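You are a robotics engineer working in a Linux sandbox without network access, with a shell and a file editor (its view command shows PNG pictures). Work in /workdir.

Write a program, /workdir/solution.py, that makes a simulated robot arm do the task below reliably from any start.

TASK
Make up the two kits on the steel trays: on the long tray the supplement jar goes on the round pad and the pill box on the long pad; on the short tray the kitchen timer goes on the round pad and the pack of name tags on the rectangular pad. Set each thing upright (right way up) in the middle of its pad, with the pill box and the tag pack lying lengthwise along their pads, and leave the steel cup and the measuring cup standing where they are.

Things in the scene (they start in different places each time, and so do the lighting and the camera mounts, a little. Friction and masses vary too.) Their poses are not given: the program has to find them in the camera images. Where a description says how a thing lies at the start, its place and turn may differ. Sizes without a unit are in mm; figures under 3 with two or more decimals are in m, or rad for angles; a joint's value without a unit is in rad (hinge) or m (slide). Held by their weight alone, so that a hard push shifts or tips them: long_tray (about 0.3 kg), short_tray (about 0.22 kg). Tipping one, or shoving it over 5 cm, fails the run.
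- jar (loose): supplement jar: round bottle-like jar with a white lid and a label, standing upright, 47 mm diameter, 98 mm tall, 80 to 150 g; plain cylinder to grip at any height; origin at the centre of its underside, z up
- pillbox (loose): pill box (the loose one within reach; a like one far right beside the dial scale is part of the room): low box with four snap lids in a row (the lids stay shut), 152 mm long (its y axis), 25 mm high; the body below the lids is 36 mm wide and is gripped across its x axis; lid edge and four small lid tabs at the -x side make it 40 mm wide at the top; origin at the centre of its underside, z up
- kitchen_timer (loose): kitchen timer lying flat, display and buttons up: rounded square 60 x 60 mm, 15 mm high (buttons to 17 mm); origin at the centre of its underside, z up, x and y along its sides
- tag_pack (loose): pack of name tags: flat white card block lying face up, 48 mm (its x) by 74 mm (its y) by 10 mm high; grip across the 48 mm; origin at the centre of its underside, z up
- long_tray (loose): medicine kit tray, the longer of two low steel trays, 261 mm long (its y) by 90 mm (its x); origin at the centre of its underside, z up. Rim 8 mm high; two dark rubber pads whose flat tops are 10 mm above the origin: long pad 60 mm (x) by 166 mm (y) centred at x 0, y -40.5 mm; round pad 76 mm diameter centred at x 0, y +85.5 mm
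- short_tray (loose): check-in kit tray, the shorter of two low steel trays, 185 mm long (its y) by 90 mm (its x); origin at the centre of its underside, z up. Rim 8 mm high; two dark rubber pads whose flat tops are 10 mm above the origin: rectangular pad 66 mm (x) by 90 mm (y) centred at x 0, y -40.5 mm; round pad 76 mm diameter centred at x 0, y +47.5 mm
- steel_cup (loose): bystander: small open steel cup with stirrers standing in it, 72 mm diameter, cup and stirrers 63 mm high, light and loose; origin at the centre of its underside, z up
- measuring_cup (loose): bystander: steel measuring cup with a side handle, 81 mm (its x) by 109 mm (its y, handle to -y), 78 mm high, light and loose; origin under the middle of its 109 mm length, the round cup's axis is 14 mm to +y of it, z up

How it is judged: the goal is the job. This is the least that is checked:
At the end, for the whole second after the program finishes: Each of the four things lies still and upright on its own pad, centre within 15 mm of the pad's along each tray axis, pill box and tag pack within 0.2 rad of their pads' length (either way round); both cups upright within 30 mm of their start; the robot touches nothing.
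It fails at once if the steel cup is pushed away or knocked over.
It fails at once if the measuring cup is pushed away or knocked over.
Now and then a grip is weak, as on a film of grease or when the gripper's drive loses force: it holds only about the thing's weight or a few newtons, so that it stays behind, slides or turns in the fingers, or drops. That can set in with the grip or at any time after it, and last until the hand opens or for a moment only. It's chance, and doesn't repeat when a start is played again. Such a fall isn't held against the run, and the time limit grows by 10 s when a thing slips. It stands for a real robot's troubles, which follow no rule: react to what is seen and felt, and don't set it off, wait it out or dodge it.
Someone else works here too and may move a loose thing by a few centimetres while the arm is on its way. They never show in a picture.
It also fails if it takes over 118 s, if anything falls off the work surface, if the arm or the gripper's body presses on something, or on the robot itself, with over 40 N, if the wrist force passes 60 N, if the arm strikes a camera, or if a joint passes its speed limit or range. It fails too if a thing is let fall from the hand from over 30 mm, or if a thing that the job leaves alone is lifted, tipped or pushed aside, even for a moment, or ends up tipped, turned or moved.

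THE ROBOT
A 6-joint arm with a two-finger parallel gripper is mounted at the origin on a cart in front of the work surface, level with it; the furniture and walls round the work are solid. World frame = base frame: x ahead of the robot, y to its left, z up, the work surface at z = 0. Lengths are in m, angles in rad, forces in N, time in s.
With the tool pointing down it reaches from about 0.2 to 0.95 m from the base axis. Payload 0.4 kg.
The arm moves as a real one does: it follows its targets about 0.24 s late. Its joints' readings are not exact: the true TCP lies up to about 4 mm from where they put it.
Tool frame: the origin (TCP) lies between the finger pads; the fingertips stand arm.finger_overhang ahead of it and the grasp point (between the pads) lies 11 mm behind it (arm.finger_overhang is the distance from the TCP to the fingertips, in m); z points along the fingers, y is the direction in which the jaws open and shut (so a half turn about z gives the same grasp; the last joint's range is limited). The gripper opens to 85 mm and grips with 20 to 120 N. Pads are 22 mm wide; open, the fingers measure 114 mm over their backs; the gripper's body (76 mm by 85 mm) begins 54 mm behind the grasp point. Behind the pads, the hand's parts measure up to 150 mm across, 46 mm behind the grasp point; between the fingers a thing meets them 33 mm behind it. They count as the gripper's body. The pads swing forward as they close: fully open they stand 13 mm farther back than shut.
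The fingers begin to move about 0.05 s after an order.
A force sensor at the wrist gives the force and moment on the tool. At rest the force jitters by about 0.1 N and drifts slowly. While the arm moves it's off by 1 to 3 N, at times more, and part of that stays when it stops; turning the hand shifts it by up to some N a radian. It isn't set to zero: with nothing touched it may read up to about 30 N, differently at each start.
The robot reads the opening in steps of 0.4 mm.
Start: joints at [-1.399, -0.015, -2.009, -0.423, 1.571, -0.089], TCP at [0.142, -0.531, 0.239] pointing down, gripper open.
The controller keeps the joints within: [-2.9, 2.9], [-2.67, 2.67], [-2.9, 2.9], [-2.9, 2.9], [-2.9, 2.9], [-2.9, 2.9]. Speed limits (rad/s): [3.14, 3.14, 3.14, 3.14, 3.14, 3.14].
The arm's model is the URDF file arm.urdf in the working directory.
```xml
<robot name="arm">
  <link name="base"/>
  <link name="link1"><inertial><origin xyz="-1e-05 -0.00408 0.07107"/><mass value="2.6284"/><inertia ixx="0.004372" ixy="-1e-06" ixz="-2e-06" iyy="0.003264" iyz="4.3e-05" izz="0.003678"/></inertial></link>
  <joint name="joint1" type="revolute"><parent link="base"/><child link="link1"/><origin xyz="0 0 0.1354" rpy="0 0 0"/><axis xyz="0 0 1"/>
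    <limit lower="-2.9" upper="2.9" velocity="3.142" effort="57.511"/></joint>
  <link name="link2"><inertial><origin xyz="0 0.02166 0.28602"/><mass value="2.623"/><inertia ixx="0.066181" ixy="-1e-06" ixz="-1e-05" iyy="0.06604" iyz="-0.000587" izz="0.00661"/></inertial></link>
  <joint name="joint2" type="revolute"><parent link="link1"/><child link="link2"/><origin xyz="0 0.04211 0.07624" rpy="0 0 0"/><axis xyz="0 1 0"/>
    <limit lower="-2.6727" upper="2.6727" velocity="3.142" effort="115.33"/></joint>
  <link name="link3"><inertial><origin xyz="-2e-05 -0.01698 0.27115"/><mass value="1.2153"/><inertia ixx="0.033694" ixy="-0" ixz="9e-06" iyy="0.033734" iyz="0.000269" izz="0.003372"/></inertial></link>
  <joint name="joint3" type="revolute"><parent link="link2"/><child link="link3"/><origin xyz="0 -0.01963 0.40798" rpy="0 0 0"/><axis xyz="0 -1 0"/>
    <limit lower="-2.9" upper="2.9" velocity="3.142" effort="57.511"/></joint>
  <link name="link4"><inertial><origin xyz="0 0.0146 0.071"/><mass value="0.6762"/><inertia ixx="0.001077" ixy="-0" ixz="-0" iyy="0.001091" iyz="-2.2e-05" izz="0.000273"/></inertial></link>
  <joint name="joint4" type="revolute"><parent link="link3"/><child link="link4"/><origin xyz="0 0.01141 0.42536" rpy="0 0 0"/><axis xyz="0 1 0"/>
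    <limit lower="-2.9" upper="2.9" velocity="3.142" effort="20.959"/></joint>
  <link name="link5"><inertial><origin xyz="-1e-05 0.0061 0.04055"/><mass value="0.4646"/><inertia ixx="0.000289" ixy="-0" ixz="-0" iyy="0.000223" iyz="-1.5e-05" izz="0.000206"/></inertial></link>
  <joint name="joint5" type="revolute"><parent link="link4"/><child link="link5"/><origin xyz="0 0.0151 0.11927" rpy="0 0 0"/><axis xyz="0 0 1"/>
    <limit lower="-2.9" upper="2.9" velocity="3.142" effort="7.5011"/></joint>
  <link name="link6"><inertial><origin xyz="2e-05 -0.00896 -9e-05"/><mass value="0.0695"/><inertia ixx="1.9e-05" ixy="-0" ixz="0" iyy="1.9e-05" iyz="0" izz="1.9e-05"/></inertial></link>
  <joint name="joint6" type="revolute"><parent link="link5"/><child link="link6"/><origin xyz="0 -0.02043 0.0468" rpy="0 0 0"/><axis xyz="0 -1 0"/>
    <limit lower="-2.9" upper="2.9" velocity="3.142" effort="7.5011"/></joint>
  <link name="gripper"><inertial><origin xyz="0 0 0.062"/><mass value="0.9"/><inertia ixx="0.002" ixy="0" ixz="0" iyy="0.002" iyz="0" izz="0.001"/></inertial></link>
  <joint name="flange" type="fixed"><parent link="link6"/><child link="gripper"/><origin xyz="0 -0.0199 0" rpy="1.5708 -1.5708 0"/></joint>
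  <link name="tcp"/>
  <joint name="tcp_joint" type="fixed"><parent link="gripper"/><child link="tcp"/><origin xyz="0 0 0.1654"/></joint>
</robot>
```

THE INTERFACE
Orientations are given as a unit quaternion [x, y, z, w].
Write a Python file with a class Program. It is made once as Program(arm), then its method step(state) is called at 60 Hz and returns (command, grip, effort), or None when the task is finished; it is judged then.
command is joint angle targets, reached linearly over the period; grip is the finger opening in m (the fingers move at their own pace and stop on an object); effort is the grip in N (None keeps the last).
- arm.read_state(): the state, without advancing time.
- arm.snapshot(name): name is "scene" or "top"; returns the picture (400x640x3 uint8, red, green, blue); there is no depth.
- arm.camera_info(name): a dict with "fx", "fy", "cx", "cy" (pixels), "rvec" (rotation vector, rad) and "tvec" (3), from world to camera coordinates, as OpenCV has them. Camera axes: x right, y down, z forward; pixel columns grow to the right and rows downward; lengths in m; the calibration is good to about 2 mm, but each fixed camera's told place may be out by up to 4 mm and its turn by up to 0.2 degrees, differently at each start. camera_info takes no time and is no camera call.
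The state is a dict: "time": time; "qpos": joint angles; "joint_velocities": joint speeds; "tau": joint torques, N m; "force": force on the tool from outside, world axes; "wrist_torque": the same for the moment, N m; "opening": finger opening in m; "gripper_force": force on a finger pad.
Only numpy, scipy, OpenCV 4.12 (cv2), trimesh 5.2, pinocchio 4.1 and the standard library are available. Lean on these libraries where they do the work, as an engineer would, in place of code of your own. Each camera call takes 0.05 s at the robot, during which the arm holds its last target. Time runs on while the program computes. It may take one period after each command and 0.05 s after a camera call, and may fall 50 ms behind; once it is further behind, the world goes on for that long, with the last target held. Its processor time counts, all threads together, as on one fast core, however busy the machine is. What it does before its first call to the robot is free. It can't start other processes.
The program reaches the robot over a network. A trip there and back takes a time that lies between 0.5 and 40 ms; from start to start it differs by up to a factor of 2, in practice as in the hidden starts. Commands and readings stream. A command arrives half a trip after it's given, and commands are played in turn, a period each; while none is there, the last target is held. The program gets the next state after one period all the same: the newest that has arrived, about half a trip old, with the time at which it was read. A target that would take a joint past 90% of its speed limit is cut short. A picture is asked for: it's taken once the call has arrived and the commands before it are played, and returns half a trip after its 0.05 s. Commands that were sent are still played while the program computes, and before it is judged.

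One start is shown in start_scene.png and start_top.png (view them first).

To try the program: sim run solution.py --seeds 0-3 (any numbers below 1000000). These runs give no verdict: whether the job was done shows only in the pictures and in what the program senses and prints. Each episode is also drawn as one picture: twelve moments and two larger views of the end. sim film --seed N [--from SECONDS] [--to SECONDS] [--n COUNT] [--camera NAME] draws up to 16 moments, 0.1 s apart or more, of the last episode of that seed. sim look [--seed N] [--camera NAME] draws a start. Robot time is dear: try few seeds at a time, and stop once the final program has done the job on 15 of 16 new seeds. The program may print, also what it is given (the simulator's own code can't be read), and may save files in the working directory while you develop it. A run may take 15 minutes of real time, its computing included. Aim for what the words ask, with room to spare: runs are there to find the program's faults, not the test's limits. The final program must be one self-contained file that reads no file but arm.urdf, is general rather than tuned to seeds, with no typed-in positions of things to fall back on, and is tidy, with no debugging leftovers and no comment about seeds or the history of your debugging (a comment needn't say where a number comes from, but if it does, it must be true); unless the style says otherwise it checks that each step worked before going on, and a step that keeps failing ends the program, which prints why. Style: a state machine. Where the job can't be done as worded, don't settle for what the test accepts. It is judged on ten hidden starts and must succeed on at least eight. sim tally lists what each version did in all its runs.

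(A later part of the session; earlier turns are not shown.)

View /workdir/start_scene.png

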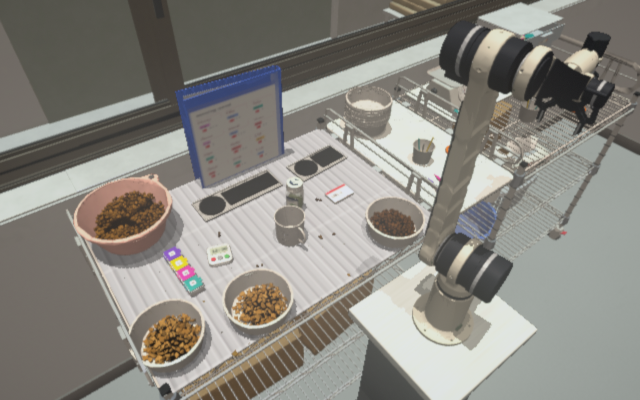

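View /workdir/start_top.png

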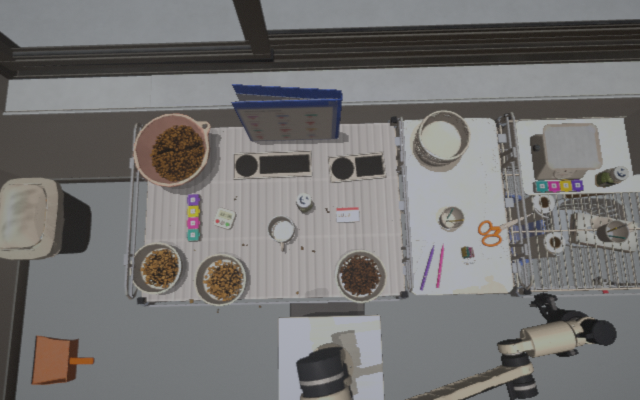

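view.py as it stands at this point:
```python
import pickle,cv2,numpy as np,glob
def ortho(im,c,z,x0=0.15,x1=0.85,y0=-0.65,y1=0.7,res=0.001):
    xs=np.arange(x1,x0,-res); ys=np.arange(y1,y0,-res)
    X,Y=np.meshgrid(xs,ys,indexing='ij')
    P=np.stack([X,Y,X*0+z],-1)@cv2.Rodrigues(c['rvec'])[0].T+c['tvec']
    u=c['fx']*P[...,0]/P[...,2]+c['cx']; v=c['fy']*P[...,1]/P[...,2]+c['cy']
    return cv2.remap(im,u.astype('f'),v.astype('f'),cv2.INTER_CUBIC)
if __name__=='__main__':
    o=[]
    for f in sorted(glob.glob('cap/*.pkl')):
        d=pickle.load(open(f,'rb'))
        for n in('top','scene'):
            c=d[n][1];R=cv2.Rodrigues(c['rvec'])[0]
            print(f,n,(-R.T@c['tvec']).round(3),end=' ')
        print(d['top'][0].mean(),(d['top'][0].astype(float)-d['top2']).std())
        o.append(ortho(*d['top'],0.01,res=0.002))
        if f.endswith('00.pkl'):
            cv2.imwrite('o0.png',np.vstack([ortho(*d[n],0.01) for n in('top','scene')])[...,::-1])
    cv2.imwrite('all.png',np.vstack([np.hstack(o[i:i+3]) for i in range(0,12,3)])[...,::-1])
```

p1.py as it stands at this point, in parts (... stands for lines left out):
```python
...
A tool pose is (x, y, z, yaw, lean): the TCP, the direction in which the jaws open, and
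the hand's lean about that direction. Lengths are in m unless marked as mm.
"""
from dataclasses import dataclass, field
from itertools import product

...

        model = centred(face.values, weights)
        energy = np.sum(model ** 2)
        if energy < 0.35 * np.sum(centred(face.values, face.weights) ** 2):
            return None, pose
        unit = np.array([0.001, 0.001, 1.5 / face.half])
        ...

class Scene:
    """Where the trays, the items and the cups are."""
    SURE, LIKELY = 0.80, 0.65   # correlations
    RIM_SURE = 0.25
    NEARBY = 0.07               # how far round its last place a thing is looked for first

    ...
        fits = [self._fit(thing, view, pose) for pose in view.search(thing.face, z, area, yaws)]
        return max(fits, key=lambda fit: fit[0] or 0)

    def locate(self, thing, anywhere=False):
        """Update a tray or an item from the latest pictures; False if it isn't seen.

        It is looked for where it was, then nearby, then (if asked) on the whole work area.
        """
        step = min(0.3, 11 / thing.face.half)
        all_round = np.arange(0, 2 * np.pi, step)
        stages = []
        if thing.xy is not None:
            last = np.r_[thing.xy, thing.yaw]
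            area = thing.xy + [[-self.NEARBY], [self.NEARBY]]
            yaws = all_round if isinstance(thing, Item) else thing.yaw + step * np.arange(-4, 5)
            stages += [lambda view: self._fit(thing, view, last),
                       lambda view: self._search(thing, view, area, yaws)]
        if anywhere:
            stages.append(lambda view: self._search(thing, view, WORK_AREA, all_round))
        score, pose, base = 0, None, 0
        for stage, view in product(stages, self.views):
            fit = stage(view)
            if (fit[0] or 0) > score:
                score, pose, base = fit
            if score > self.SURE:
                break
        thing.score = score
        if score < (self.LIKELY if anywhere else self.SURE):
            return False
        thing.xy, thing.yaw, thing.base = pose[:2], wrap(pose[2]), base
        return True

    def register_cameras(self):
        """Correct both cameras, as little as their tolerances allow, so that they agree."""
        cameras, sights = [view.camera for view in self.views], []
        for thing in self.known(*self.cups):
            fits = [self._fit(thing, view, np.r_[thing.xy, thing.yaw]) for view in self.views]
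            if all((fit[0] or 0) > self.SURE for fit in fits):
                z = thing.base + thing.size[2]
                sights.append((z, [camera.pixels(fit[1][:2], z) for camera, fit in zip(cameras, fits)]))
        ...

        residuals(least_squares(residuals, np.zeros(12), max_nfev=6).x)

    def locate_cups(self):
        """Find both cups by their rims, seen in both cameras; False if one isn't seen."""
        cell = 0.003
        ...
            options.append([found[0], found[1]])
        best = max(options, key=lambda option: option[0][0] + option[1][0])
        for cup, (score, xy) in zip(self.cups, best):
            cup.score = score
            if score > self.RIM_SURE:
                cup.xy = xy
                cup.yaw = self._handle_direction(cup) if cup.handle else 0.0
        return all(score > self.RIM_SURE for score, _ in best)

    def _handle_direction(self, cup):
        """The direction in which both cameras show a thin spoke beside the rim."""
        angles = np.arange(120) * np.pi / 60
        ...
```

```bash
cd /workdir; python - <<'E'
s=open('p1.py').read()
a=s.index('    def locate(self, thing'); b=s.index('    def register_cameras')
s=s[:a]+'''    def locate(self, thing, anywhere=False):
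        """Update a tray or an item from the latest pictures: "seen", "hidden" or "missing".

        It is looked for where it was, then nearby, then (if asked) on the whole work area.
        """
        step = min(0.3, 11 / thing.face.half)
        all_round = np.arange(0, 2 * np.pi, step)
        searches, fits = [], []
        if thing.xy is not None:
            fits = [self._fit(thing, view, np.r_[thing.xy, thing.yaw]) for view in self.views]
            if all(fit[0] is None for fit in fits) and not (anywhere and isinstance(thing, Item)):
                return "hidden"
            yaws = all_round if isinstance(thing, Item) else thing.yaw + step * np.arange(-4, 5)
            searches.append((thing.xy + [[-self.NEARBY], [self.NEARBY]], yaws))
        if anywhere:
            searches.append((WORK_AREA, all_round))
        for (area, yaws), view in product(searches, self.views):
            if any((fit[0] or 0) > self.SURE for fit in fits):
                break
            fits.append(self._search(thing, view, area, yaws))
        # The top camera comes first: it is hardly misled by a thing's height or tilt.
        score, pose, base = max(fits, key=lambda fit: min(fit[0] or 0, self.SURE))
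        thing.score = score  #DEV
        if (score or 0) < self.LIKELY:
            return "missing"
        if anywhere or np.linalg.norm(pose[:2] - thing.xy) > 0.004 or abs(wrap(pose[2] - thing.yaw)) > 0.2:
            thing.xy, thing.yaw, thing.base = pose[:2], wrap(pose[2]), base
        return "seen"

'''+s[b:]
s=s.replace("        thing.score = score\n","")
s=s.replace("SURE, LIKELY = 0.80, 0.65 ","SURE, LIKELY = 0.85, 0.74 ").replace("RIM_SURE = 0.25","RIM_SURE = 0.35")
s=s.replace("if all((fit[0] or 0) > self.SURE for fit in fits):","if all((fit[0] or 0) > self.LIKELY for fit in fits):")
s=s.replace("energy < 0.35 *","energy < 0.3 *")
s=s.replace("def locate_cups","def find_cups").replace("            cup.score = score\n","            cup.score = score  #DEV\n")
s=s.replace("    def _handle_direction",'''    def track_cups(self):
        """Follow each cup from its last place, in the views in which the arm leaves it free."""
        cell = 0.003
        for cup in self.cups:
            views = [view for view in self.views
                     if view.sample(view.arm_mask, cup.outline(), cup.rim[1]).mean() < 0.2]
            if views:
                area = cup.xy + [[-0.054], [0.054]]
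                scores = np.mean([view.rim_scores(*cup.rim, area, cell) for view in views], 0)
                xy = area[0] + cell * np.array(np.unravel_index(scores.argmax(), scores.shape))
                if scores.max() > 0.5 and np.linalg.norm(xy - cup.xy) > 0.008:
                    cup.xy = xy

    def _handle_direction''')
s=s.replace("dataclass, field","dataclass")
open('p1.py','w').write(s)
E
cat > p2.py <<'E'


# ---------------------------------------------------------------------------- planning

def finger_setback(opening):
    """How far the fingertips stand behind their shut position: they swing on 57 mm links."""
    return 0.0567 - np.sqrt(0.057 ** 2 - (opening / 2 - 0.0059) ** 2)


def hand_discs(opening):
    """The hand as upright discs (along the jaws, across, radius, height above the fingertips)."""
    side = np.array([[opening / 2 + 0.005, 0, 0.012, 0.0],
                     [opening / 2 + 0.015, 0, 0.019, 0.036],
                     [0.049, 0, 0.020, 0.060]])
    return np.r_[side, side * [-1, 1, 1, 1], [[0, 0, 0.046, 0.073 - finger_setback(opening)]]]


def wrist_angle(xy, yaw):
    """The last joint's angle, nearly, with the hand pointing down."""
    return np.arctan2(xy[1], xy[0]) - yaw - np.pi / 2


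@dataclass
class Grasp:
    xy: np.ndarray
    yaw: float
    opening: float
    shift: float                # of the hand from the item's centre, across the jaws
    item_yaw: float             # relative to the hand's
    score: float = 0.0


@dataclass
class Placing:
    xy: np.ndarray              # of the hand
    yaw: float
    centre: np.ndarray          # of the item
    score: float


class Planner:
    RELEASE_GAP = 0.014         # how much wider than the item the jaws open to let go
    WRIST_RANGE = 2.75
    CARRY_MARGIN = 0.018        # sideways
    CARRY_HEADROOM = 0.012

    def __init__(self, scene):
        self.scene = scene

    @staticmethod
    def gaps(xy, yaw, discs, obstacles):
        """Sideways gap from each disc to each obstacle at each pose: (..., discs, obstacles)."""
        yaw = np.asarray(yaw)[..., None]
        centres = (np.asarray(xy)[..., None, :] + discs[:, :1] * heading(yaw)
                   + discs[:, 1:2] * heading(yaw + np.pi / 2))
        return capsule_gaps(centres, obstacles) - discs[:, 2:3].astype(np.float32)

    def clearance(self, xy, yaw, tips, discs, obstacles):
        """The least sideways gap on a straight way down to the fingertip height `tips`."""
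        level = tips + discs[:, 3:] < obstacles[:, 5] + 0.001 + 0.1 * discs[:, 3:].clip(0)
        return np.where(level, self.gaps(xy, yaw, discs, obstacles), 1).min()

    @staticmethod
    def held_discs(item, grasp, bottom):
        """The held item as discs in the hand's frame, its underside `bottom` from the fingertips."""
        held = Thing(item.name, item.size, is_round=item.is_round,
                     xy=np.array([0, -grasp.shift]), yaw=grasp.item_yaw)
        count = 1 if item.is_round else int(np.ceil(item.size[1] / 0.035))
        return np.array([[*xy, capsule[4], bottom] for capsule in held.capsules()
                         for xy in np.linspace(capsule[:2], capsule[2:4], count)])

    def grasp(self, item):
        """The grasp with the most room, both where the item lies and on its pad."""
        obstacles = self.scene.obstacles(item)
        tips = item.base + item.size[2] - item.grip_depth
        options = []
        for angle, shift, spare in product(item.jaw_angles, item.shifts, (0.025, 0.018)):
            yaw = item.yaw + angle
            yaw -= np.pi * np.round(-wrist_angle(item.xy, yaw) / np.pi)
            grasp = Grasp(item.xy + shift * heading(yaw + np.pi / 2), yaw,
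                          item.size[0] + spare, shift, item.yaw - yaw)
            room = self.clearance(grasp.xy, yaw, tips, hand_discs(grasp.opening), obstacles)
            grasp.score = min(room, 0.02) - 0.15 * abs(shift) + 0.5 * (spare - 0.025)
            grasp.room = room  #DEV
            options.append(grasp)
        options.sort(key=lambda grasp: -grasp.score)
        for grasp in options[:6]:
            grasp.score += self.placing(item, grasp).score
        return max(options[:6], key=lambda grasp: grasp.score)

    def placing(self, item, grasp):
        """How to set the held item down. It goes off centre only to keep off an obstacle."""
        obstacles = self.scene.obstacles(item, *self.scene.trays)
        tips = item.size[2] - item.grip_depth
        discs = np.r_[hand_discs(item.size[0] + self.RELEASE_GAP), self.held_discs(item, grasp, -tips)]
        step = np.pi if item.lengthwise else np.pi / 6 if item.is_round else np.pi / 2
        least = 0 if item.is_round else wrap(item.tray.yaw - grasp.item_yaw - grasp.yaw, step)
        turns = [t for t in least + step * np.arange(-6, 7) if abs(t) < 3.2
                 and abs(wrist_angle(item.pad(), grasp.yaw + t)) < self.WRIST_RANGE]
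        options = []
        for t, nudge in product(turns, ((0, 0), (0, 0.005), (0, -0.005), (0.005, 0), (-0.005, 0))):
            yaw = grasp.yaw + t
            centre = item.tray.world(np.add([0, item.pad_y], nudge))
            xy = centre + grasp.shift * heading(yaw + np.pi / 2)
            room = self.clearance(xy, yaw, PAD_TOP + tips, discs, obstacles)
            score = (min(room, 0.008) + 0.1 * min(room, 0.03)
                     - 0.6 * np.hypot(*nudge) - 0.001 * abs(t))
            options.append(Placing(xy, yaw, centre, score))
            options[-1].room = room  #DEV
        return max(options, key=lambda placing: placing.score)

    def carry(self, item, grasp, start, placing):
        """A route (x, y, fingertip height, yaw) that goes round things rather than over them.

        It keeps low, so that a dropped item lands gently and knocks nothing over, yet
        leaves room for the item to slide right down to the fingertips.
        """
        obstacles = self.scene.obstacles(item, *self.scene.trays)
        walls = obstacles[:, 5] > 0.2
        discs = np.r_[hand_discs(item.size[0]), self.held_discs(item, grasp, -item.size[2])]
        lowest = PAD_TOP + item.size[2] + 0.004
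        needs = (obstacles[:, 5] + self.CARRY_HEADROOM - discs[:, 3:]).astype(np.float32) * ~walls

        def routes(bends, timing, count):
            u = np.linspace(0, 1, count)[:, None]
            xy = (start[:2] + u * (placing.xy - start[:2]) + 3 * u * (1 - u)
                  * ((1 - u) * bends[:, None, 0] + u * bends[:, None, 1]))
            share = np.clip((u.T - timing[:, :1]) / (timing[:, 1:] - timing[:, :1]), 0, 1)
            yaw = start[3] + share * (placing.yaw - start[3])
            gaps = self.gaps(xy, yaw, discs, obstacles)
            tips = np.maximum(((gaps < self.CARRY_MARGIN) * needs).max((2, 3)), lowest)
            steps = np.linalg.norm(np.gradient(xy, axis=1), axis=-1)
            edge = np.minimum(xy - WORK_AREA[0], WORK_AREA[1] - xy).min(-1)
            squeeze = (0.02 - gaps[..., walls].min((2, 3))).clip(0) + (0.08 - edge).clip(0)
            cost = (steps * (1 + 60 * (tips - lowest))).sum(1) + 50 * squeeze.max(1) + 50 * squeeze.mean(1)
            return xy, yaw, tips, steps, cost

        pulls = np.r_[[[0, 0]], 0.1 * heading(np.arange(6) * np.pi / 3),
                      0.24 * heading(np.arange(8) * np.pi / 4)]
        timings = [(0, 1)] if item.is_round else [(0, 1), (0, 0.5), (0.5, 1)]
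        bends, timing = map(np.array, zip(*product(product(pulls, pulls), timings)))
        best = np.argsort(routes(bends, timing, 16)[-1])[:24]
        candidates = routes(bends[best], timing[best], 80)
        xy, yaw, tips, steps, _ = (values[candidates[-1].argmin()] for values in candidates)
        apart = np.abs(np.subtract.outer(np.cumsum(steps), np.cumsum(steps)))
        tips = (tips - (apart - 0.015).clip(0)).max(1)  # rise early and come down late
        return np.c_[xy, tips, yaw]


# ---------------------------------------------------------------------------- the robot

class Robot:
    """Motions are generators that yield once per control period."""
    TURN_SPEED = 1.6

    def __init__(self):
        self.model = pin.buildModelFromUrdf("arm.urdf")
        self.data = self.model.createData()
        self.tcp = self.model.getFrameId("tcp")
        self.state = self.joints = self.pose = None
        self.grip = MAX_OPENING

    def update(self, state):
        self.state = state
        if self.joints is None:
            self.joints = np.array(state["qpos"], float)
            frame = self.frame(self.joints)
            yaw = np.arctan2(frame.rotation[1, 1], frame.rotation[0, 1])
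            yaw += 2 * np.pi * np.round((wrist_angle(frame.translation, yaw) - self.joints[5]) / (2 * np.pi))
            self.pose = np.r_[frame.translation, yaw, 0]

    def frame(self, joints):
        pin.framesForwardKinematics(self.model, self.data, np.asarray(joints, float))
        return self.data.oMf[self.tcp].copy()

    def position(self):
        return self.frame(self.state["qpos"]).translation

    def links(self):
        """The arm and the hand as capsules (ends, radius), for what they hide from the cameras."""
        tool = self.frame(self.state["qpos"])
        joint, opening = self.data.oMi, self.state["opening"]
        shapes = [(joint[2], (0, -0.10, 0), (0, 0.08, 0), 0.06), (joint[2], (0, 0.05, 0), (0, 0.05, 0.41), 0.045),
                  (joint[3], (0, -0.09, 0), (0, 0.08, 0), 0.06), (joint[3], (0, -0.06, 0), (0, -0.06, 0.43), 0.04),
                  (joint[4], (0, -0.09, 0), (0, 0.05, 0), 0.04), (joint[4], (0, 0.015, 0), (0, 0.015, 0.15), 0.04),
                  (tool, (0, 0, -0.23), (0, 0, -0.09), 0.042)]
        tip = 0.008 - finger_setback(opening)
        for side in (-1, 1):
            pad, knuckle = side * (opening / 2 + 0.006), side * (opening / 2 + 0.018)
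            shapes += [(tool, (0, pad, tip - 0.008), (0, pad, tip - 0.04), 0.013),
                       (tool, (0, knuckle, tip - 0.052), (0, side * 0.05, -0.1), 0.02)]
        return [(np.array([frame.act(np.array(end, float)) for end in ends]), radius)
                for frame, *ends, radius in shapes]

    def aim(self, pose):
        """Set the joint targets for a tool pose close to the last one."""
        rotation = pin.rpy.rpyToMatrix(0, np.pi + pose[4], pose[3] - np.pi / 2)
        for _ in range(3):
            frame = self.frame(self.joints)
            error = np.r_[pose[:3] - frame.translation, pin.log3(rotation @ frame.rotation.T)]
            jacobian = pin.computeFrameJacobian(self.model, self.data, self.joints, self.tcp,
                                                pin.LOCAL_WORLD_ALIGNED)
            self.joints = self.joints + jacobian.T @ np.linalg.solve(
                jacobian @ jacobian.T + 1e-6 * np.eye(6), error)
        self.pose = np.array(pose, float)

    def above(self, z):
        return np.r_[self.pose[:2], z, self.pose[3:]]

    def wait(self, seconds):
        for _ in range(round(seconds / PERIOD)):
            yield

    def follow(self, waypoints, speed, climb=None, ease=0.35, settle=0.002, stop=None, force=20.0):
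        """Go smoothly through the waypoints and wait until within `settle` of the last.

        Halts and returns False on meeting `force`, or as soon as `stop()` is true.
        """
        path = np.vstack([self.pose, waypoints])
        moves = np.diff(path, axis=0)
        rates = [speed, speed, climb or speed, self.TURN_SPEED, self.TURN_SPEED / 2]
        times = np.r_[0, np.cumsum(np.linalg.norm(moves / rates, axis=1) + 1e-6)]
        window = np.hanning(round(ease / PERIOD) + 2)
        ticks = np.arange(-len(window) + 2, times[-1] / PERIOD + len(window)) * PERIOD
        poses = np.array([np.convolve(np.interp(ticks, times, column), window / window.sum(), "valid")
                          for column in path.T]).T
        unloaded = np.array(self.state["force"])
        for tick in range(len(poses) + 45):
            if tick < len(poses):
                self.aim(poses[tick])
            elif np.linalg.norm(self.position() - self.pose[:3]) < settle:
                break
            yield
            if np.linalg.norm(self.state["force"] - unloaded) > force or (stop and stop()):
                yield from self._halt(np.linalg.norm(self.state["force"] - unloaded) > force)
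                return False
        return True

    def _halt(self, touching):
        """Stop: on contact where the arm is, otherwise where it has been sent."""
        if touching:
            sent = self.frame(self.joints)
            self.joints = np.array(self.state["qpos"], float)
            frame = self.frame(self.joints)
            lag = pin.log3(frame.rotation @ sent.rotation.T)
            self.pose = np.r_[frame.translation, self.pose[3] + lag[2],
                              self.pose[4] + lag[:2] @ heading(self.pose[3])]
        yield from self.wait(0.3)

    def feel_down(self, z, speed, force):
        """Creep down to z. Returns the height at which `force(height)` was met, or None."""
        unloaded = np.array(self.state["force"])
        late = 0
        while late < 18:
            late += self.pose[2] <= z
            self.aim(self.above(max(z, self.pose[2] - speed * PERIOD)))
            yield
            height = self.position()[2]
            if self.state["force"][2] - unloaded[2] > force(height):
                self.aim(self.above(height + 0.0003))
                yield from self.wait(0.15)
                return height
        return None

    def set_jaws(self, opening):
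        """Move the fingers and wait until they have stopped."""
        self.grip = opening
        readings = []
        while len(readings) < 14 or (np.ptp(readings[-6:]) > 0.0005 and len(readings) < 90):
            yield
            readings.append(self.state["opening"])


# ---------------------------------------------------------------------------- the job

class Program:
    """A state machine. Each state is a generator that returns the next state, or None to end.

    survey -> approach -> descend -> grip -> carry -> set_down -> release -> withdraw -> survey

    A step that goes wrong leads to `withdraw` (by way of `put_back` if something is held),
    and the next survey decides afresh what is left to do.
    """
    PARK = np.array([0.24, -0.21, 0.24])  # out of both cameras' sight of the work
    TRAVEL, HOVER = 0.165, 0.130          # fingertip heights that clear everything
    EFFORT = 35.0
    SQUEEZE = 0.012                       # the jaws are sent this much past the item's width
    PLACED = (0.008, 0.08)                # offset and angle within which an item is in place
    MAX_ATTEMPTS = 6                      # for one item
    MAX_BLIND_LOOKS = 3
    TRIP_TIME = 13.0                      # the least that moving an item takes

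    def __init__(self, arm):
        self.arm = arm
        self.robot = Robot()
        self.scene = Scene(arm)
        self.planner = Planner(self.scene)
        self.item = self.grasp = self.placing = None
        self.width = 0.0                  # the opening with the item in the hand
        self.just_placed = False
        self.xy_bias = np.zeros(2)        # the arm's coordinates less the cameras'
        self.xy_doubt = 0.004 ** 2 * np.eye(2)
        self.z_bias = 0.0                 # the table's height by the arm's readings
        self.deadline = TIME_LIMIT
        self.machine = self.run()

    def step(self, state):
        self.robot.update(state)
        try:
            next(self.machine)
        except StopIteration:
            return None
        return self.robot.joints, self.robot.grip, self.EFFORT

    def run(self):
        state = self.survey
        while state:
            state = yield from state()

    # ------------------------------------------------------------------------ helpers

    def say(self, text):
        print(f"{self.robot.state['time']:6.1f} s  {text}")

    def trouble(self, text, then):
        self.say(f"{self.item.name}: {text}")
        return then

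    def look(self):
        """Take both pictures. Yields first so that the joint readings are current."""
        yield
        links = self.robot.links()
        if self.item and self.item.xy is None and self.grasp:
            pose, (width, length, height) = self.robot.pose, self.item.size
            along = np.r_[heading(pose[3] + np.pi / 2), 0]
            middle = self.robot.position() - self.grasp.shift * along + [0, 0, self.item.grip_depth - height / 2]
            half = along * (length - width / 2) / 2 if length > height else np.array([0, 0, height / 2])
            links.append((np.array([middle - half, middle + half]), 0.7 * width))
        pictures = {name: self.arm.snapshot(name) for name in self.scene.cameras}
        self.scene.views = [View(self.scene.cameras[name], rgb, links) for name, rgb in pictures.items()]

    def tcp_height(self, tips, opening):
        return tips + self.arm.finger_overhang - finger_setback(opening) + self.z_bias

    def tool_pose(self, xy, tips, yaw, opening):
        return np.r_[xy + self.xy_bias, self.tcp_height(tips, opening), yaw, 0]

    def travel(self, goal, settle):
        """Go up, across and down to a pose with the hand empty."""
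        robot = self.robot
        if np.linalg.norm(goal[:2] - robot.pose[:2]) < 0.06 and robot.pose[2] > self.HOVER - 0.01:
            path = [goal]
        else:
            path = [robot.above(max(robot.pose[2], self.TRAVEL)),
                    np.r_[goal[:2], max(goal[2], self.TRAVEL), goal[3:]], goal]
        return (yield from robot.follow(path, 0.5, climb=0.22, settle=settle))

    def dropped(self):
        return self.robot.state["opening"] < self.width - 0.005

    def in_place(self, item):
        return np.all(np.less_equal(item.misplacement(), self.PLACED))

    def learn_bias(self):
        """Kalman update of the arm's offset from the cameras, from where an item came to lie.

        The jaws centre an item along their own axis; an error across them is carried along.
        """
        effect = np.outer(heading(self.placing.yaw + np.pi / 2), heading(self.grasp.yaw + np.pi / 2)) - np.eye(2)
        error = self.item.xy - self.placing.centre
        weight = np.linalg.inv(effect @ self.xy_doubt @ effect.T + 0.002 ** 2 * np.eye(2))
        if error @ weight @ error < 12:  # otherwise it slipped or was moved
            gain = self.xy_doubt @ effect.T @ weight
            self.xy_bias = self.xy_bias + gain @ error
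            self.xy_doubt = (np.eye(2) - gain @ effect) @ self.xy_doubt + 0.0015 ** 2 * np.eye(2)

    def find_everything(self):
        """Bring the scene up to date from clear pictures; returns the names of what is missing."""
        scene = self.scene
        first = not scene.known()
        if not first:  # the items first, as they hide parts of the trays
            for item in set(scene.items) & set(scene.known()):
                scene.locate(item)
        found = {thing: scene.locate(thing, anywhere=True) for thing in scene.trays + scene.items}
        if first:
            scene.register_cameras()
            for thing in scene.known():
                scene.locate(thing, anywhere=True)
        missing = [thing.name for thing, result in found.items() if result == "missing"]
        if not scene.find_cups() and any(cup.xy is None for cup in scene.cups):
            missing.append("cups")
        return missing

    # ------------------------------------------------------------------------ states

    def survey(self):
        """See where everything is, and choose the next item or finish."""
        for _ in range(self.MAX_BLIND_LOOKS):
            yield from self.look()
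            missing = self.find_everything()
            if not missing:
                break
            yield from self.park()
        else:
            self.say("Stopped: can't find the " + ", ".join(missing))
            return None
        if self.just_placed:
            self.learn_bias()
            self.just_placed = False
        yield
        waiting = [item for item in self.scene.items if not self.in_place(item)]
        if not waiting:
            self.say("Done. " + "; ".join(
                f"{item.name} {1000 * item.misplacement()[0]:.0f} mm off centre" for item in self.scene.items))
            return None
        grasps = {item: self.planner.grasp(item) for item in waiting}
        # The first in the list that has room enough, or else the one with the most.
        self.item = max(waiting, key=lambda item: min(grasps[item].score, 0.02))
        self.grasp = grasps[self.item]
        self.item.attempts += 1
        if self.item.attempts > self.MAX_ATTEMPTS:
            return self.trouble(f"Stopped: not in place after {self.MAX_ATTEMPTS} attempts", None)
        if self.robot.state["time"] > self.deadline - self.TRIP_TIME:
            return self.trouble("Stopped: no time left to put it in place", None)
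        return self.approach

    def approach(self):
        """Come down over the item in two stages, checking at each that nothing has been moved."""
        item, scene, robot = self.item, self.scene, self.robot
        low = item.base + item.size[2] + 0.028
        heights = [self.HOVER] + [low] * (low < self.HOVER - 0.02)
        stage = 0
        for _ in range(6):
            robot.grip = self.grasp.opening
            goal = self.tool_pose(self.grasp.xy, heights[stage], self.grasp.yaw, self.grasp.opening)
            arrived = yield from (robot.follow([goal], 0.13, settle=0.004, force=10) if stage
                                  else self.travel(goal, 0.005))
            if not arrived:
                return self.trouble("met something on the way", self.withdraw)
            before = [thing.xy for thing in scene.known()]
            yield from self.look()
            if scene.locate(item) == "missing":
                return self.trouble("no longer where it was", self.withdraw)
            for other in scene.known(item, *scene.cups):
                scene.locate(other)
            scene.track_cups()
            moved = [thing.name for thing, xy in zip(scene.known(), before) if thing.xy is not xy]
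            if moved:
                self.say("moved: " + ", ".join(moved))
                old, self.grasp = self.grasp, self.planner.grasp(item)
                if np.linalg.norm(self.grasp.xy - old.xy) > 0.001 or abs(self.grasp.yaw - old.yaw) > 0.01:
                    yield from robot.follow([robot.above(self.tcp_height(self.HOVER, old.opening))], 0.15, settle=0.01)
                    stage = 0
                    continue
            stage += 1
            if stage == len(heights):
                return self.descend
        return self.trouble("keeps moving", self.withdraw)

    def descend(self):
        """Feel the fingers down round the item. For a thin one, first touch the table."""
        item, robot, opening = self.item, self.robot, self.grasp.opening
        top = item.base + item.size[2]
        if not (yield from robot.follow([robot.above(self.tcp_height(top + 0.005, opening))], 0.08,
                                        ease=0.2, force=6)):
            return self.trouble("met something above it", self.withdraw)
        goal = self.tcp_height(top - item.grip_depth, item.size[0])
        if top - item.grip_depth > 0.005:
            blocked = (yield from robot.feel_down(goal, 0.018, lambda z: 4.0)) is not None
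            if blocked and robot.pose[2] < goal + 0.004:
                blocked = not (yield from robot.follow([robot.above(robot.pose[2] + 0.004)], 0.03, ease=0.1, force=50))
        else:
            table = self.tcp_height(0, opening)
            touch = yield from robot.feel_down(table - 0.006, 0.012, lambda z: 3.0)
            blocked = touch is None or abs(touch - table + self.z_bias) > 0.006
            if not blocked:
                self.z_bias += touch - table
                yield from robot.follow([robot.above(goal + touch - table)], 0.05, ease=0.1, settle=0.001, force=50)
        return self.trouble("the fingers can't get down round it", self.withdraw) if blocked else self.grip

    def grip(self):
        item, robot = self.item, self.robot
        yield from robot.set_jaws(item.size[0] - self.SQUEEZE)
        self.width = robot.state["opening"]
        if abs(self.width - item.size[0]) > 0.006:
            yield from robot.set_jaws(self.grasp.opening)
            return self.trouble(f"the jaws closed to {1000 * self.width:.0f} mm", self.withdraw)
        item.xy = None
        return self.carry

    def carry(self):
        """Lift the item and take it over its pad, following the tray if that has been moved."""
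        item, robot = self.item, self.robot
        speed = 0.18 if item.is_round else 0.28
        for _ in range(3):
            self.placing = self.planner.placing(item, self.grasp)
            route = self.planner.carry(item, self.grasp, robot.pose - np.r_[self.xy_bias, 0, 0, 0], self.placing)
            path = [self.tool_pose(point[:2], point[2], point[3], self.width) for point in route]
            yield
            arrived = ((yield from robot.follow(path[:1], 0.1, ease=0.25, settle=0.006, stop=self.dropped))
                       and (yield from robot.follow(path, speed, climb=0.18, ease=0.5, settle=0.003,
                                                    stop=self.dropped, force=12)))
            if not arrived:
                return self.lost if self.dropped() else self.trouble("met something on the way", self.put_back)
            before = item.tray.xy
            yield from self.look()
            self.scene.locate(item.tray)
            if item.tray.xy is before:
                return self.set_down
            self.say("moved: " + item.tray.name)
        return self.trouble("its tray keeps moving", self.put_back)

    def lower_to(self, base):
        """Lower the held item until it bears on a surface near `base`; False if it doesn't."""
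        item, robot = self.item, self.robot
        rest = self.tcp_height(base + item.size[2] - item.grip_depth, self.width)
        slid = rest + item.grip_depth + 0.003  # it can hang no lower than the fingertips
        if robot.pose[2] > slid + 0.004:
            if not (yield from robot.follow([robot.above(slid)], 0.09, ease=0.25, stop=self.dropped, force=8)):
                return False
        # An early touch is pressed on a little, to level an item that has turned in the fingers.
        touch = yield from robot.feel_down(rest - 0.007, 0.014, lambda z: 3.0 if z < rest + 0.004 else 10.0)
        self.touch = None if touch is None else touch - rest  #DEV
        return touch is not None

    def set_down(self):
        landed = yield from self.lower_to(PAD_TOP)
        if self.dropped():
            return self.lost
        if not landed and self.robot.pose[2] > self.tcp_height(PAD_TOP + self.item.size[2], self.width):
            return self.trouble("met something above its pad", self.put_back)
        self.just_placed = landed
        return self.release

    def put_back(self):
        """Set the held item down on the table or the tray under it."""
        robot = self.robot
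        rest = self.tcp_height(self.item.size[2] - self.item.grip_depth, self.width)
        yield from robot.feel_down(rest - 0.005, 0.02, lambda z: 6.0)
        return self.release

    def lost(self):
        self.deadline += 10
        return self.trouble("slipped out of the fingers", (yield from self.release()))

    def release(self):
        item, robot = self.item, self.robot
        yield from robot.set_jaws(self.width + Planner.RELEASE_GAP)
        item.xy = robot.pose[:2] - self.xy_bias - self.grasp.shift * heading(robot.pose[3] + np.pi / 2)
        item.yaw = robot.pose[3] + self.grasp.item_yaw
        item.base = self.scene.support(item.xy)
        return self.withdraw

    def park(self):
        yaw = self.robot.pose[3]
        yaw += wrist_angle(self.PARK, yaw) - np.clip(wrist_angle(self.PARK, yaw), -1.6, 1.6)
        return (yield from self.travel(np.r_[self.PARK, yaw, 0], 0.03))

    def withdraw(self):
        """Rise clear of the item and go out of the cameras' way."""
        robot = self.robot
        clear = self.tcp_height(self.item.base + self.item.size[2] + 0.01, robot.grip)
        if robot.pose[2] < clear:
            yield from robot.follow([robot.above(clear)], 0.08, ease=0.15, settle=1.0, force=45)
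        if (yield from self.park()) or (yield from self.park()):
            return self.survey
        return self.trouble("Stopped: the arm can't get clear", None)
E
cat > devtail.py <<'E'


import os, pickle, time as _t
_P = Program
class Program(_P):
    def __init__(s, arm):
        s.log=[]; s.pics=[]; s.cur=''
        s.tag='%d'%(abs(arm.camera_info('top')['tvec'][0])*1e7)
        super().__init__(arm)
    def run(s):
        state=s.survey; line=''
        print('tag',s.tag)
        while state:
            s.cur=state.__name__; t=s.robot.state['time']
            nxt = yield from state()
            line+=' %s %.1f'%(s.cur[:4],s.robot.state['time']-t)
            if s.cur=='survey':
                print('   ',line); line=''
                sc=s.scene
                print('    t=%.1f'%s.robot.state['time'],'sc',' '.join('%.2f'%(getattr(x,'score',0) or 0) for x in sc.trays+sc.items+sc.cups),'bias',(s.xy_bias*1e3).round(1),'%.1f'%(s.z_bias*1e3),
                      [((((i.xy-i.pad())@turn(i.tray.yaw))*1e3).round(1).tolist(),round(float(i.misplacement()[1]),2)) for i in sc.items if i.xy is not None and i.misplacement()[0]<.03], '->',s.item and s.item.name)
            if s.cur=='approach': line+='(%.2f)'%(s.item.score or 0)
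            if s.cur=='grip': line+='(w%.1f F%.0f room%.0f sh%.0f)'%(s.width*1e3,s.robot.state['gripper_force'],s.grasp.room*1e3,s.grasp.shift*1e3)
            if s.cur=='set_down': line+='(dz%s room%.0f)'%(getattr(s,'touch',None) and round(s.touch*1e3,1),s.placing.room*1e3)
            state=nxt
        os.makedirs('logs',exist_ok=True); pickle.dump((s.log,s.pics),open('logs/%s.pkl'%s.tag,'wb'))
    def look(s):
        snap=s.arm.snapshot; got={}
        class W:
            finger_overhang=s.arm.finger_overhang
            def snapshot(_,n): got[n]=snap(n); return got[n]
        a=s.arm; s.arm=W()
        yield from super().look()
        s.arm=a
        s.pics.append(dict(t=s.robot.state['time'],cur=s.cur,im=got,info={n:c.info for n,c in s.scene.cameras.items()},proj={n:c.projection for n,c in s.scene.cameras.items()},mask=[np.packbits(v.arm_mask) for v in s.scene.views],things={x.name:(x.xy,x.yaw,x.base) for x in s.scene.known()}))
    def step(s,st):
        r=super().step(st)
        s.log.append((s.cur,st['time'],*s.robot.pose,*s.robot.position(),*st['force'],st['opening'],st['gripper_force'],*st['qpos']))
        return r
E
cat > mk.sh <<'E'
cat p1.py p2.py devtail.py > dev.py
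cat p1.py p2.py | grep -v '#DEV' > solution.py
E
sh mk.sh
cat > t2.py <<'E'
import pickle,glob,time
from dev import *
from view import ortho
class A:
    finger_overhang=.008
    def __init__(s,d): s.d=d
    def camera_info(s,n): return s.d[n][1]
o=[]
for f in sorted(glob.glob('cap/*.pkl')):
    d=pickle.load(open(f,'rb')); P=Program(A(d)); S=P.scene; P.robot.update(d['st'])
    S.views=[View(S.cameras[n],d[n][0],P.robot.links()) for n in('top','scene')]
    assert not P.find_everything()
    im=ortho(*d['top'],0.01,.25,.8,-.55,.55,.0017)[:320,:640].copy(); s=f[4:6]; W=list(S.items)
    tag=S.items[0]; fl=np.r_[tag.world([.038,0]),tag.yaw+np.pi]
    s+=' flip '+' '.join('%.2f'%((S._fit(tag,v,np.r_[tag.xy,tag.yaw])[0] or 0)-(S._fit(tag,v,fl)[0] or 0)) for v in S.views)
    while W:
        t=time.process_time();G={i:P.planner.grasp(i) for i in W}; it=max(W,key=lambda i:min(G[i].score,.02)); g=G[it]; W.remove(it); t1=time.process_time()
        p=P.planner.placing(it,g); r=P.planner.carry(it,g,np.r_[g.xy,0,g.yaw,0],p); t2=time.process_time()
        s+=' | %s r%3.0f s%3.0f p%3.0f z%3.0f q%4.1f %4.1f'%(it.name[:3],min(g.room*1e3,99),g.shift*1e3,min(p.room*1e3,99),(r[:,2].max()-it.size[2])*1e3,wrist_angle(g.xy,g.yaw),wrist_angle(p.xy,p.yaw))
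        for x,y,z,_ in r: cv2.circle(im,(int((.55-y)/.0017),int((.8-x)/.0017)),1,(255,0,0) if z-it.size[2]>.05 else (0,255,0),-1)
        it.xy=p.centre; it.yaw=p.yaw+g.item_yaw; it.base=.01
    print(s,'%.2f %.2f'%(t1-t,t2-t1)); o.append(im)
cv2.imwrite('z.png',np.vstack([np.hstack(o[i:i+3]) for i in range(0,24,3)])[...,::-1])
r=P.robot; q=r.joints.copy(); r.aim(r.pose); print(r.pose,r.joints-q)
E
python t2.py
```

View /workdir/z.png

```text
00 flip 0.02 0.02 | tag r 19 s  0 p 23 z 14 q-1.3 -1.2 | tim r 48 s  0 p 13 z 32 q-1.2 -1.1 | pil r 46 s  0 p 19 z117 q-1.0 -1.8 | jar r 70 s  0 p 24 z 14 q-1.2 -1.2 0.02 0.01
01 flip 0.02 0.03 | tag r 47 s  0 p 31 z 14 q-1.2 -1.8 | tim r 21 s  0 p 13 z 32 q-1.6 -1.7 | pil r 25 s  0 p 36 z127 q 0.7 -1.2 | jar r 80 s  0 p 24 z 47 q 1.3  2.0 0.02 0.01
02 flip 0.01 0.03 | tag r 30 s  0 p 68 z 14 q-1.5 -1.6 | tim r 45 s  0 p 18 z 14 q-0.1 -1.5 | pil r 25 s  0 p 42 z127 q 0.9  2.0 | jar r 34 s  0 p 24 z 47 q-0.8 -0.3 0.02 0.01
03 flip 0.03 0.09 | tag r 19 s  0 p 72 z 14 q-0.4 -1.2 | tim r 57 s  0 p 13 z 32 q-0.9 -1.0 | pil r 20 s  0 p 47 z 94 q-0.8 -1.8 | jar r 25 s  0 p 24 z 14 q 0.6  0.8 0.02 0.01
04 flip 0.01 0.01 | tag r 41 s  0 p 43 z 14 q 1.3  1.6 | tim r 39 s  0 p 18 z 14 q-0.2 -1.4 | pil r 79 s  0 p 28 z117 q-0.4  2.0 | jar r 59 s  0 p 18 z127 q-1.3 -1.4 0.02 0.01
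05 flip 0.01 0.01 | tag r 42 s  0 p 51 z 20 q 1.3  2.1 | tim r 25 s  0 p 13 z 32 q-0.9 -1.0 | pil r 56 s  0 p 49 z 94 q-0.5  1.5 | jar r 22 s  0 p 24 z 14 q 0.3 -0.3 0.02 0.01
06 flip 0.00 0.01 | tag r 19 s  0 p 49 z 17 q-1.0 -1.6 | tim r 40 s  0 p 18 z 14 q 0.7  1.6 | pil r 64 s  0 p 31 z 94 q-0.7 -1.2 | jar r 99 s  0 p 18 z 14 q-1.1 -0.4 0.02 0.01
07 flip 0.01 0.01 | tag r 23 s-20 p 68 z 14 q-0.8 -1.4 | tim r 32 s  0 p 18 z 32 q-0.9 -1.2 | jar r 75 s  0 p 56 z 14 q-0.4 -0.5 | pil r  9 s  0 p 24 z 94 q-0.7 -1.5 0.01 0.08
08 flip 0.01 0.01 | tag r 44 s  0 p 13 z 14 q-1.2 -1.5 | tim r 23 s -8 p 18 z 14 q 0.9  1.8 | pil r 46 s  0 p 28 z117 q-0.6  1.3 | jar r 78 s  0 p 24 z 14 q 0.3  0.7 0.03 0.02
09 flip 0.01 0.00 | tag r 37 s  0 p 82 z 14 q 1.5  1.5 | tim r 66 s  0 p 13 z 32 q-1.2 -1.5 | pil r 24 s  0 p 20 z 42 q 0.6  1.7 | jar r 31 s  0 p 24 z 14 q-0.8  0.0 0.03 0.02
10 flip 0.01 0.03 | tag r 34 s  0 p 53 z 14 q-0.6 -1.9 | tim r 34 s  0 p 13 z 32 q-1.2 -1.7 | pil r 47 s  0 p 25 z127 q 0.6 -1.2 | jar r 99 s  0 p 24 z 14 q 0.5  0.6 0.02 0.01
11 flip 0.01 0.02 | tag r 41 s  0 p 23 z 14 q 1.5  1.5 | tim r 24 s -8 p 13 z 32 q-1.1 -1.5 | pil r 53 s  0 p 39 z 94 q-0.3  1.9 | jar r 64 s  0 p 24 z 14 q-0.1  0.2 0.03 0.01
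12 flip 0.01 0.03 | tag r 26 s  0 p 51 z 14 q-1.5 -1.3 | tim r 36 s  0 p 13 z 39 q-0.8 -1.2 | pil r 15 s  0 p 79 z127 q 0.4 -1.8 | jar r 33 s  0 p 24 z 14 q-0.5 -0.0 0.02 0.01
13 flip 0.01 0.02 | tag r 21 s  0 p 67 z 14 q 1.5  2.1 | tim r 83 s  0 p 13 z 32 q-1.4 -1.0 | pil r 21 s-38 p 50 z 94 q-0.9 -1.6 | jar r 24 s  0 p 24 z 14 q-1.2 -0.7 0.02 0.01
14 flip 0.00 0.02 | tag r 48 s  0 p 30 z 14 q 1.4  1.4 | tim r 49 s  0 p 13 z 32 q-0.9 -1.6 | pil r 67 s  0 p 34 z 14 q 0.6 -1.2 | jar r 78 s  0 p 24 z 14 q 0.6  1.0 0.02 0.01
15 flip 0.01 0.02 | tag r 35 s  0 p 31 z 14 q-1.0 -1.0 | pil r 18 s-38 p 30 z127 q 0.8 -1.7 | jar r 89 s  0 p 24 z 27 q-0.1  0.2 | tim r 49 s  0 p 13 z 44 q 0.1 -0.9 0.01 0.04
16 flip 0.03 0.10 | tag r 25 s  0 p 58 z 14 q-0.6 -1.4 | tim r 26 s  8 p 18 z 32 q-0.5 -1.2 | pil r 53 s  0 p 39 z 37 q 0.6 -1.6 | jar r 54 s  0 p 24 z 14 q-1.5 -1.6 0.02 0.01
17 flip 0.01 0.01 | tag r 43 s  0 p 66 z 14 q-1.0 -1.8 | tim r 55 s  0 p 18 z 14 q-0.2 -1.6 | jar r 22 s  0 p 48 z 14 q-1.3 -0.4 | pil r 16 s 38 p 19 z 90 q 0.5 -1.2 0.01 0.08
18 flip 0.02 0.02 | tim r 34 s  0 p 59 z 14 q-1.3 -1.1 | pil r 45 s  0 p 10 z117 q-0.9 -1.6 | jar r 99 s  0 p 24 z 14 q-1.4 -1.6 | tag r-10 s 20 p 13 z 62 q-0.3 -1.2 0.01 0.06
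19 flip 0.01 0.01 | tag r 19 s 10 p 43 z 14 q 1.0  1.6 | tim r 26 s  8 p 13 z 32 q-1.3 -1.4 | pil r 76 s  0 p  5 z 94 q-0.9 -1.8 | jar r 41 s  0 p 20 z 14 q 0.3 -0.3 0.02 0.01
20 flip 0.01 0.03 | tag r 18 s  0 p 67 z 14 q 1.5  1.6 | jar r 99 s  0 p 28 z 14 q 0.8  0.7 | pil r 41 s  0 p  1 z127 q 0.8  1.3 | tim r  9 s -8 p 18 z 90 q 0.0 -1.5 0.01 0.04
21 flip 0.07 0.17 | tag r 63 s  0 p 60 z 14 q 1.5  1.6 | tim r 20 s  0 p 11 z 32 q-0.7 -1.4 | pil r 72 s  0 p 44 z 94 q-0.9 -1.1 | jar r 50 s  0 p 24 z 14 q 0.5  1.3 0.02 0.01
22 flip 0.01 0.02 | tag r 49 s  0 p 19 z 14 q-0.9 -1.4 | tim r 21 s  0 p 13 z 32 q-1.4 -1.3 | pil r 25 s  0 p 20 z127 q 0.8  1.4 | jar r 99 s  0 p 24 z 14 q 1.1  0.9 0.02 0.01
23 flip 0.01 0.03 | tag r 53 s  0 p 55 z 14 q-1.0 -1.7 | tim r 25 s -8 p 12 z 32 q-1.1 -1.6 | pil r 75 s  0 p 41 z 14 q 0.6 -1.2 | jar r 99 s  0 p 24 z 14 q 0.9  0.9 0.02 0.01
[ 0.14163457 -0.53057804  0.23859453 -2.88076724  0.        ] [-0.0001061  -0.00131891 -0.00301795 -0.00572697  0.00028208 -0.00010651]
```

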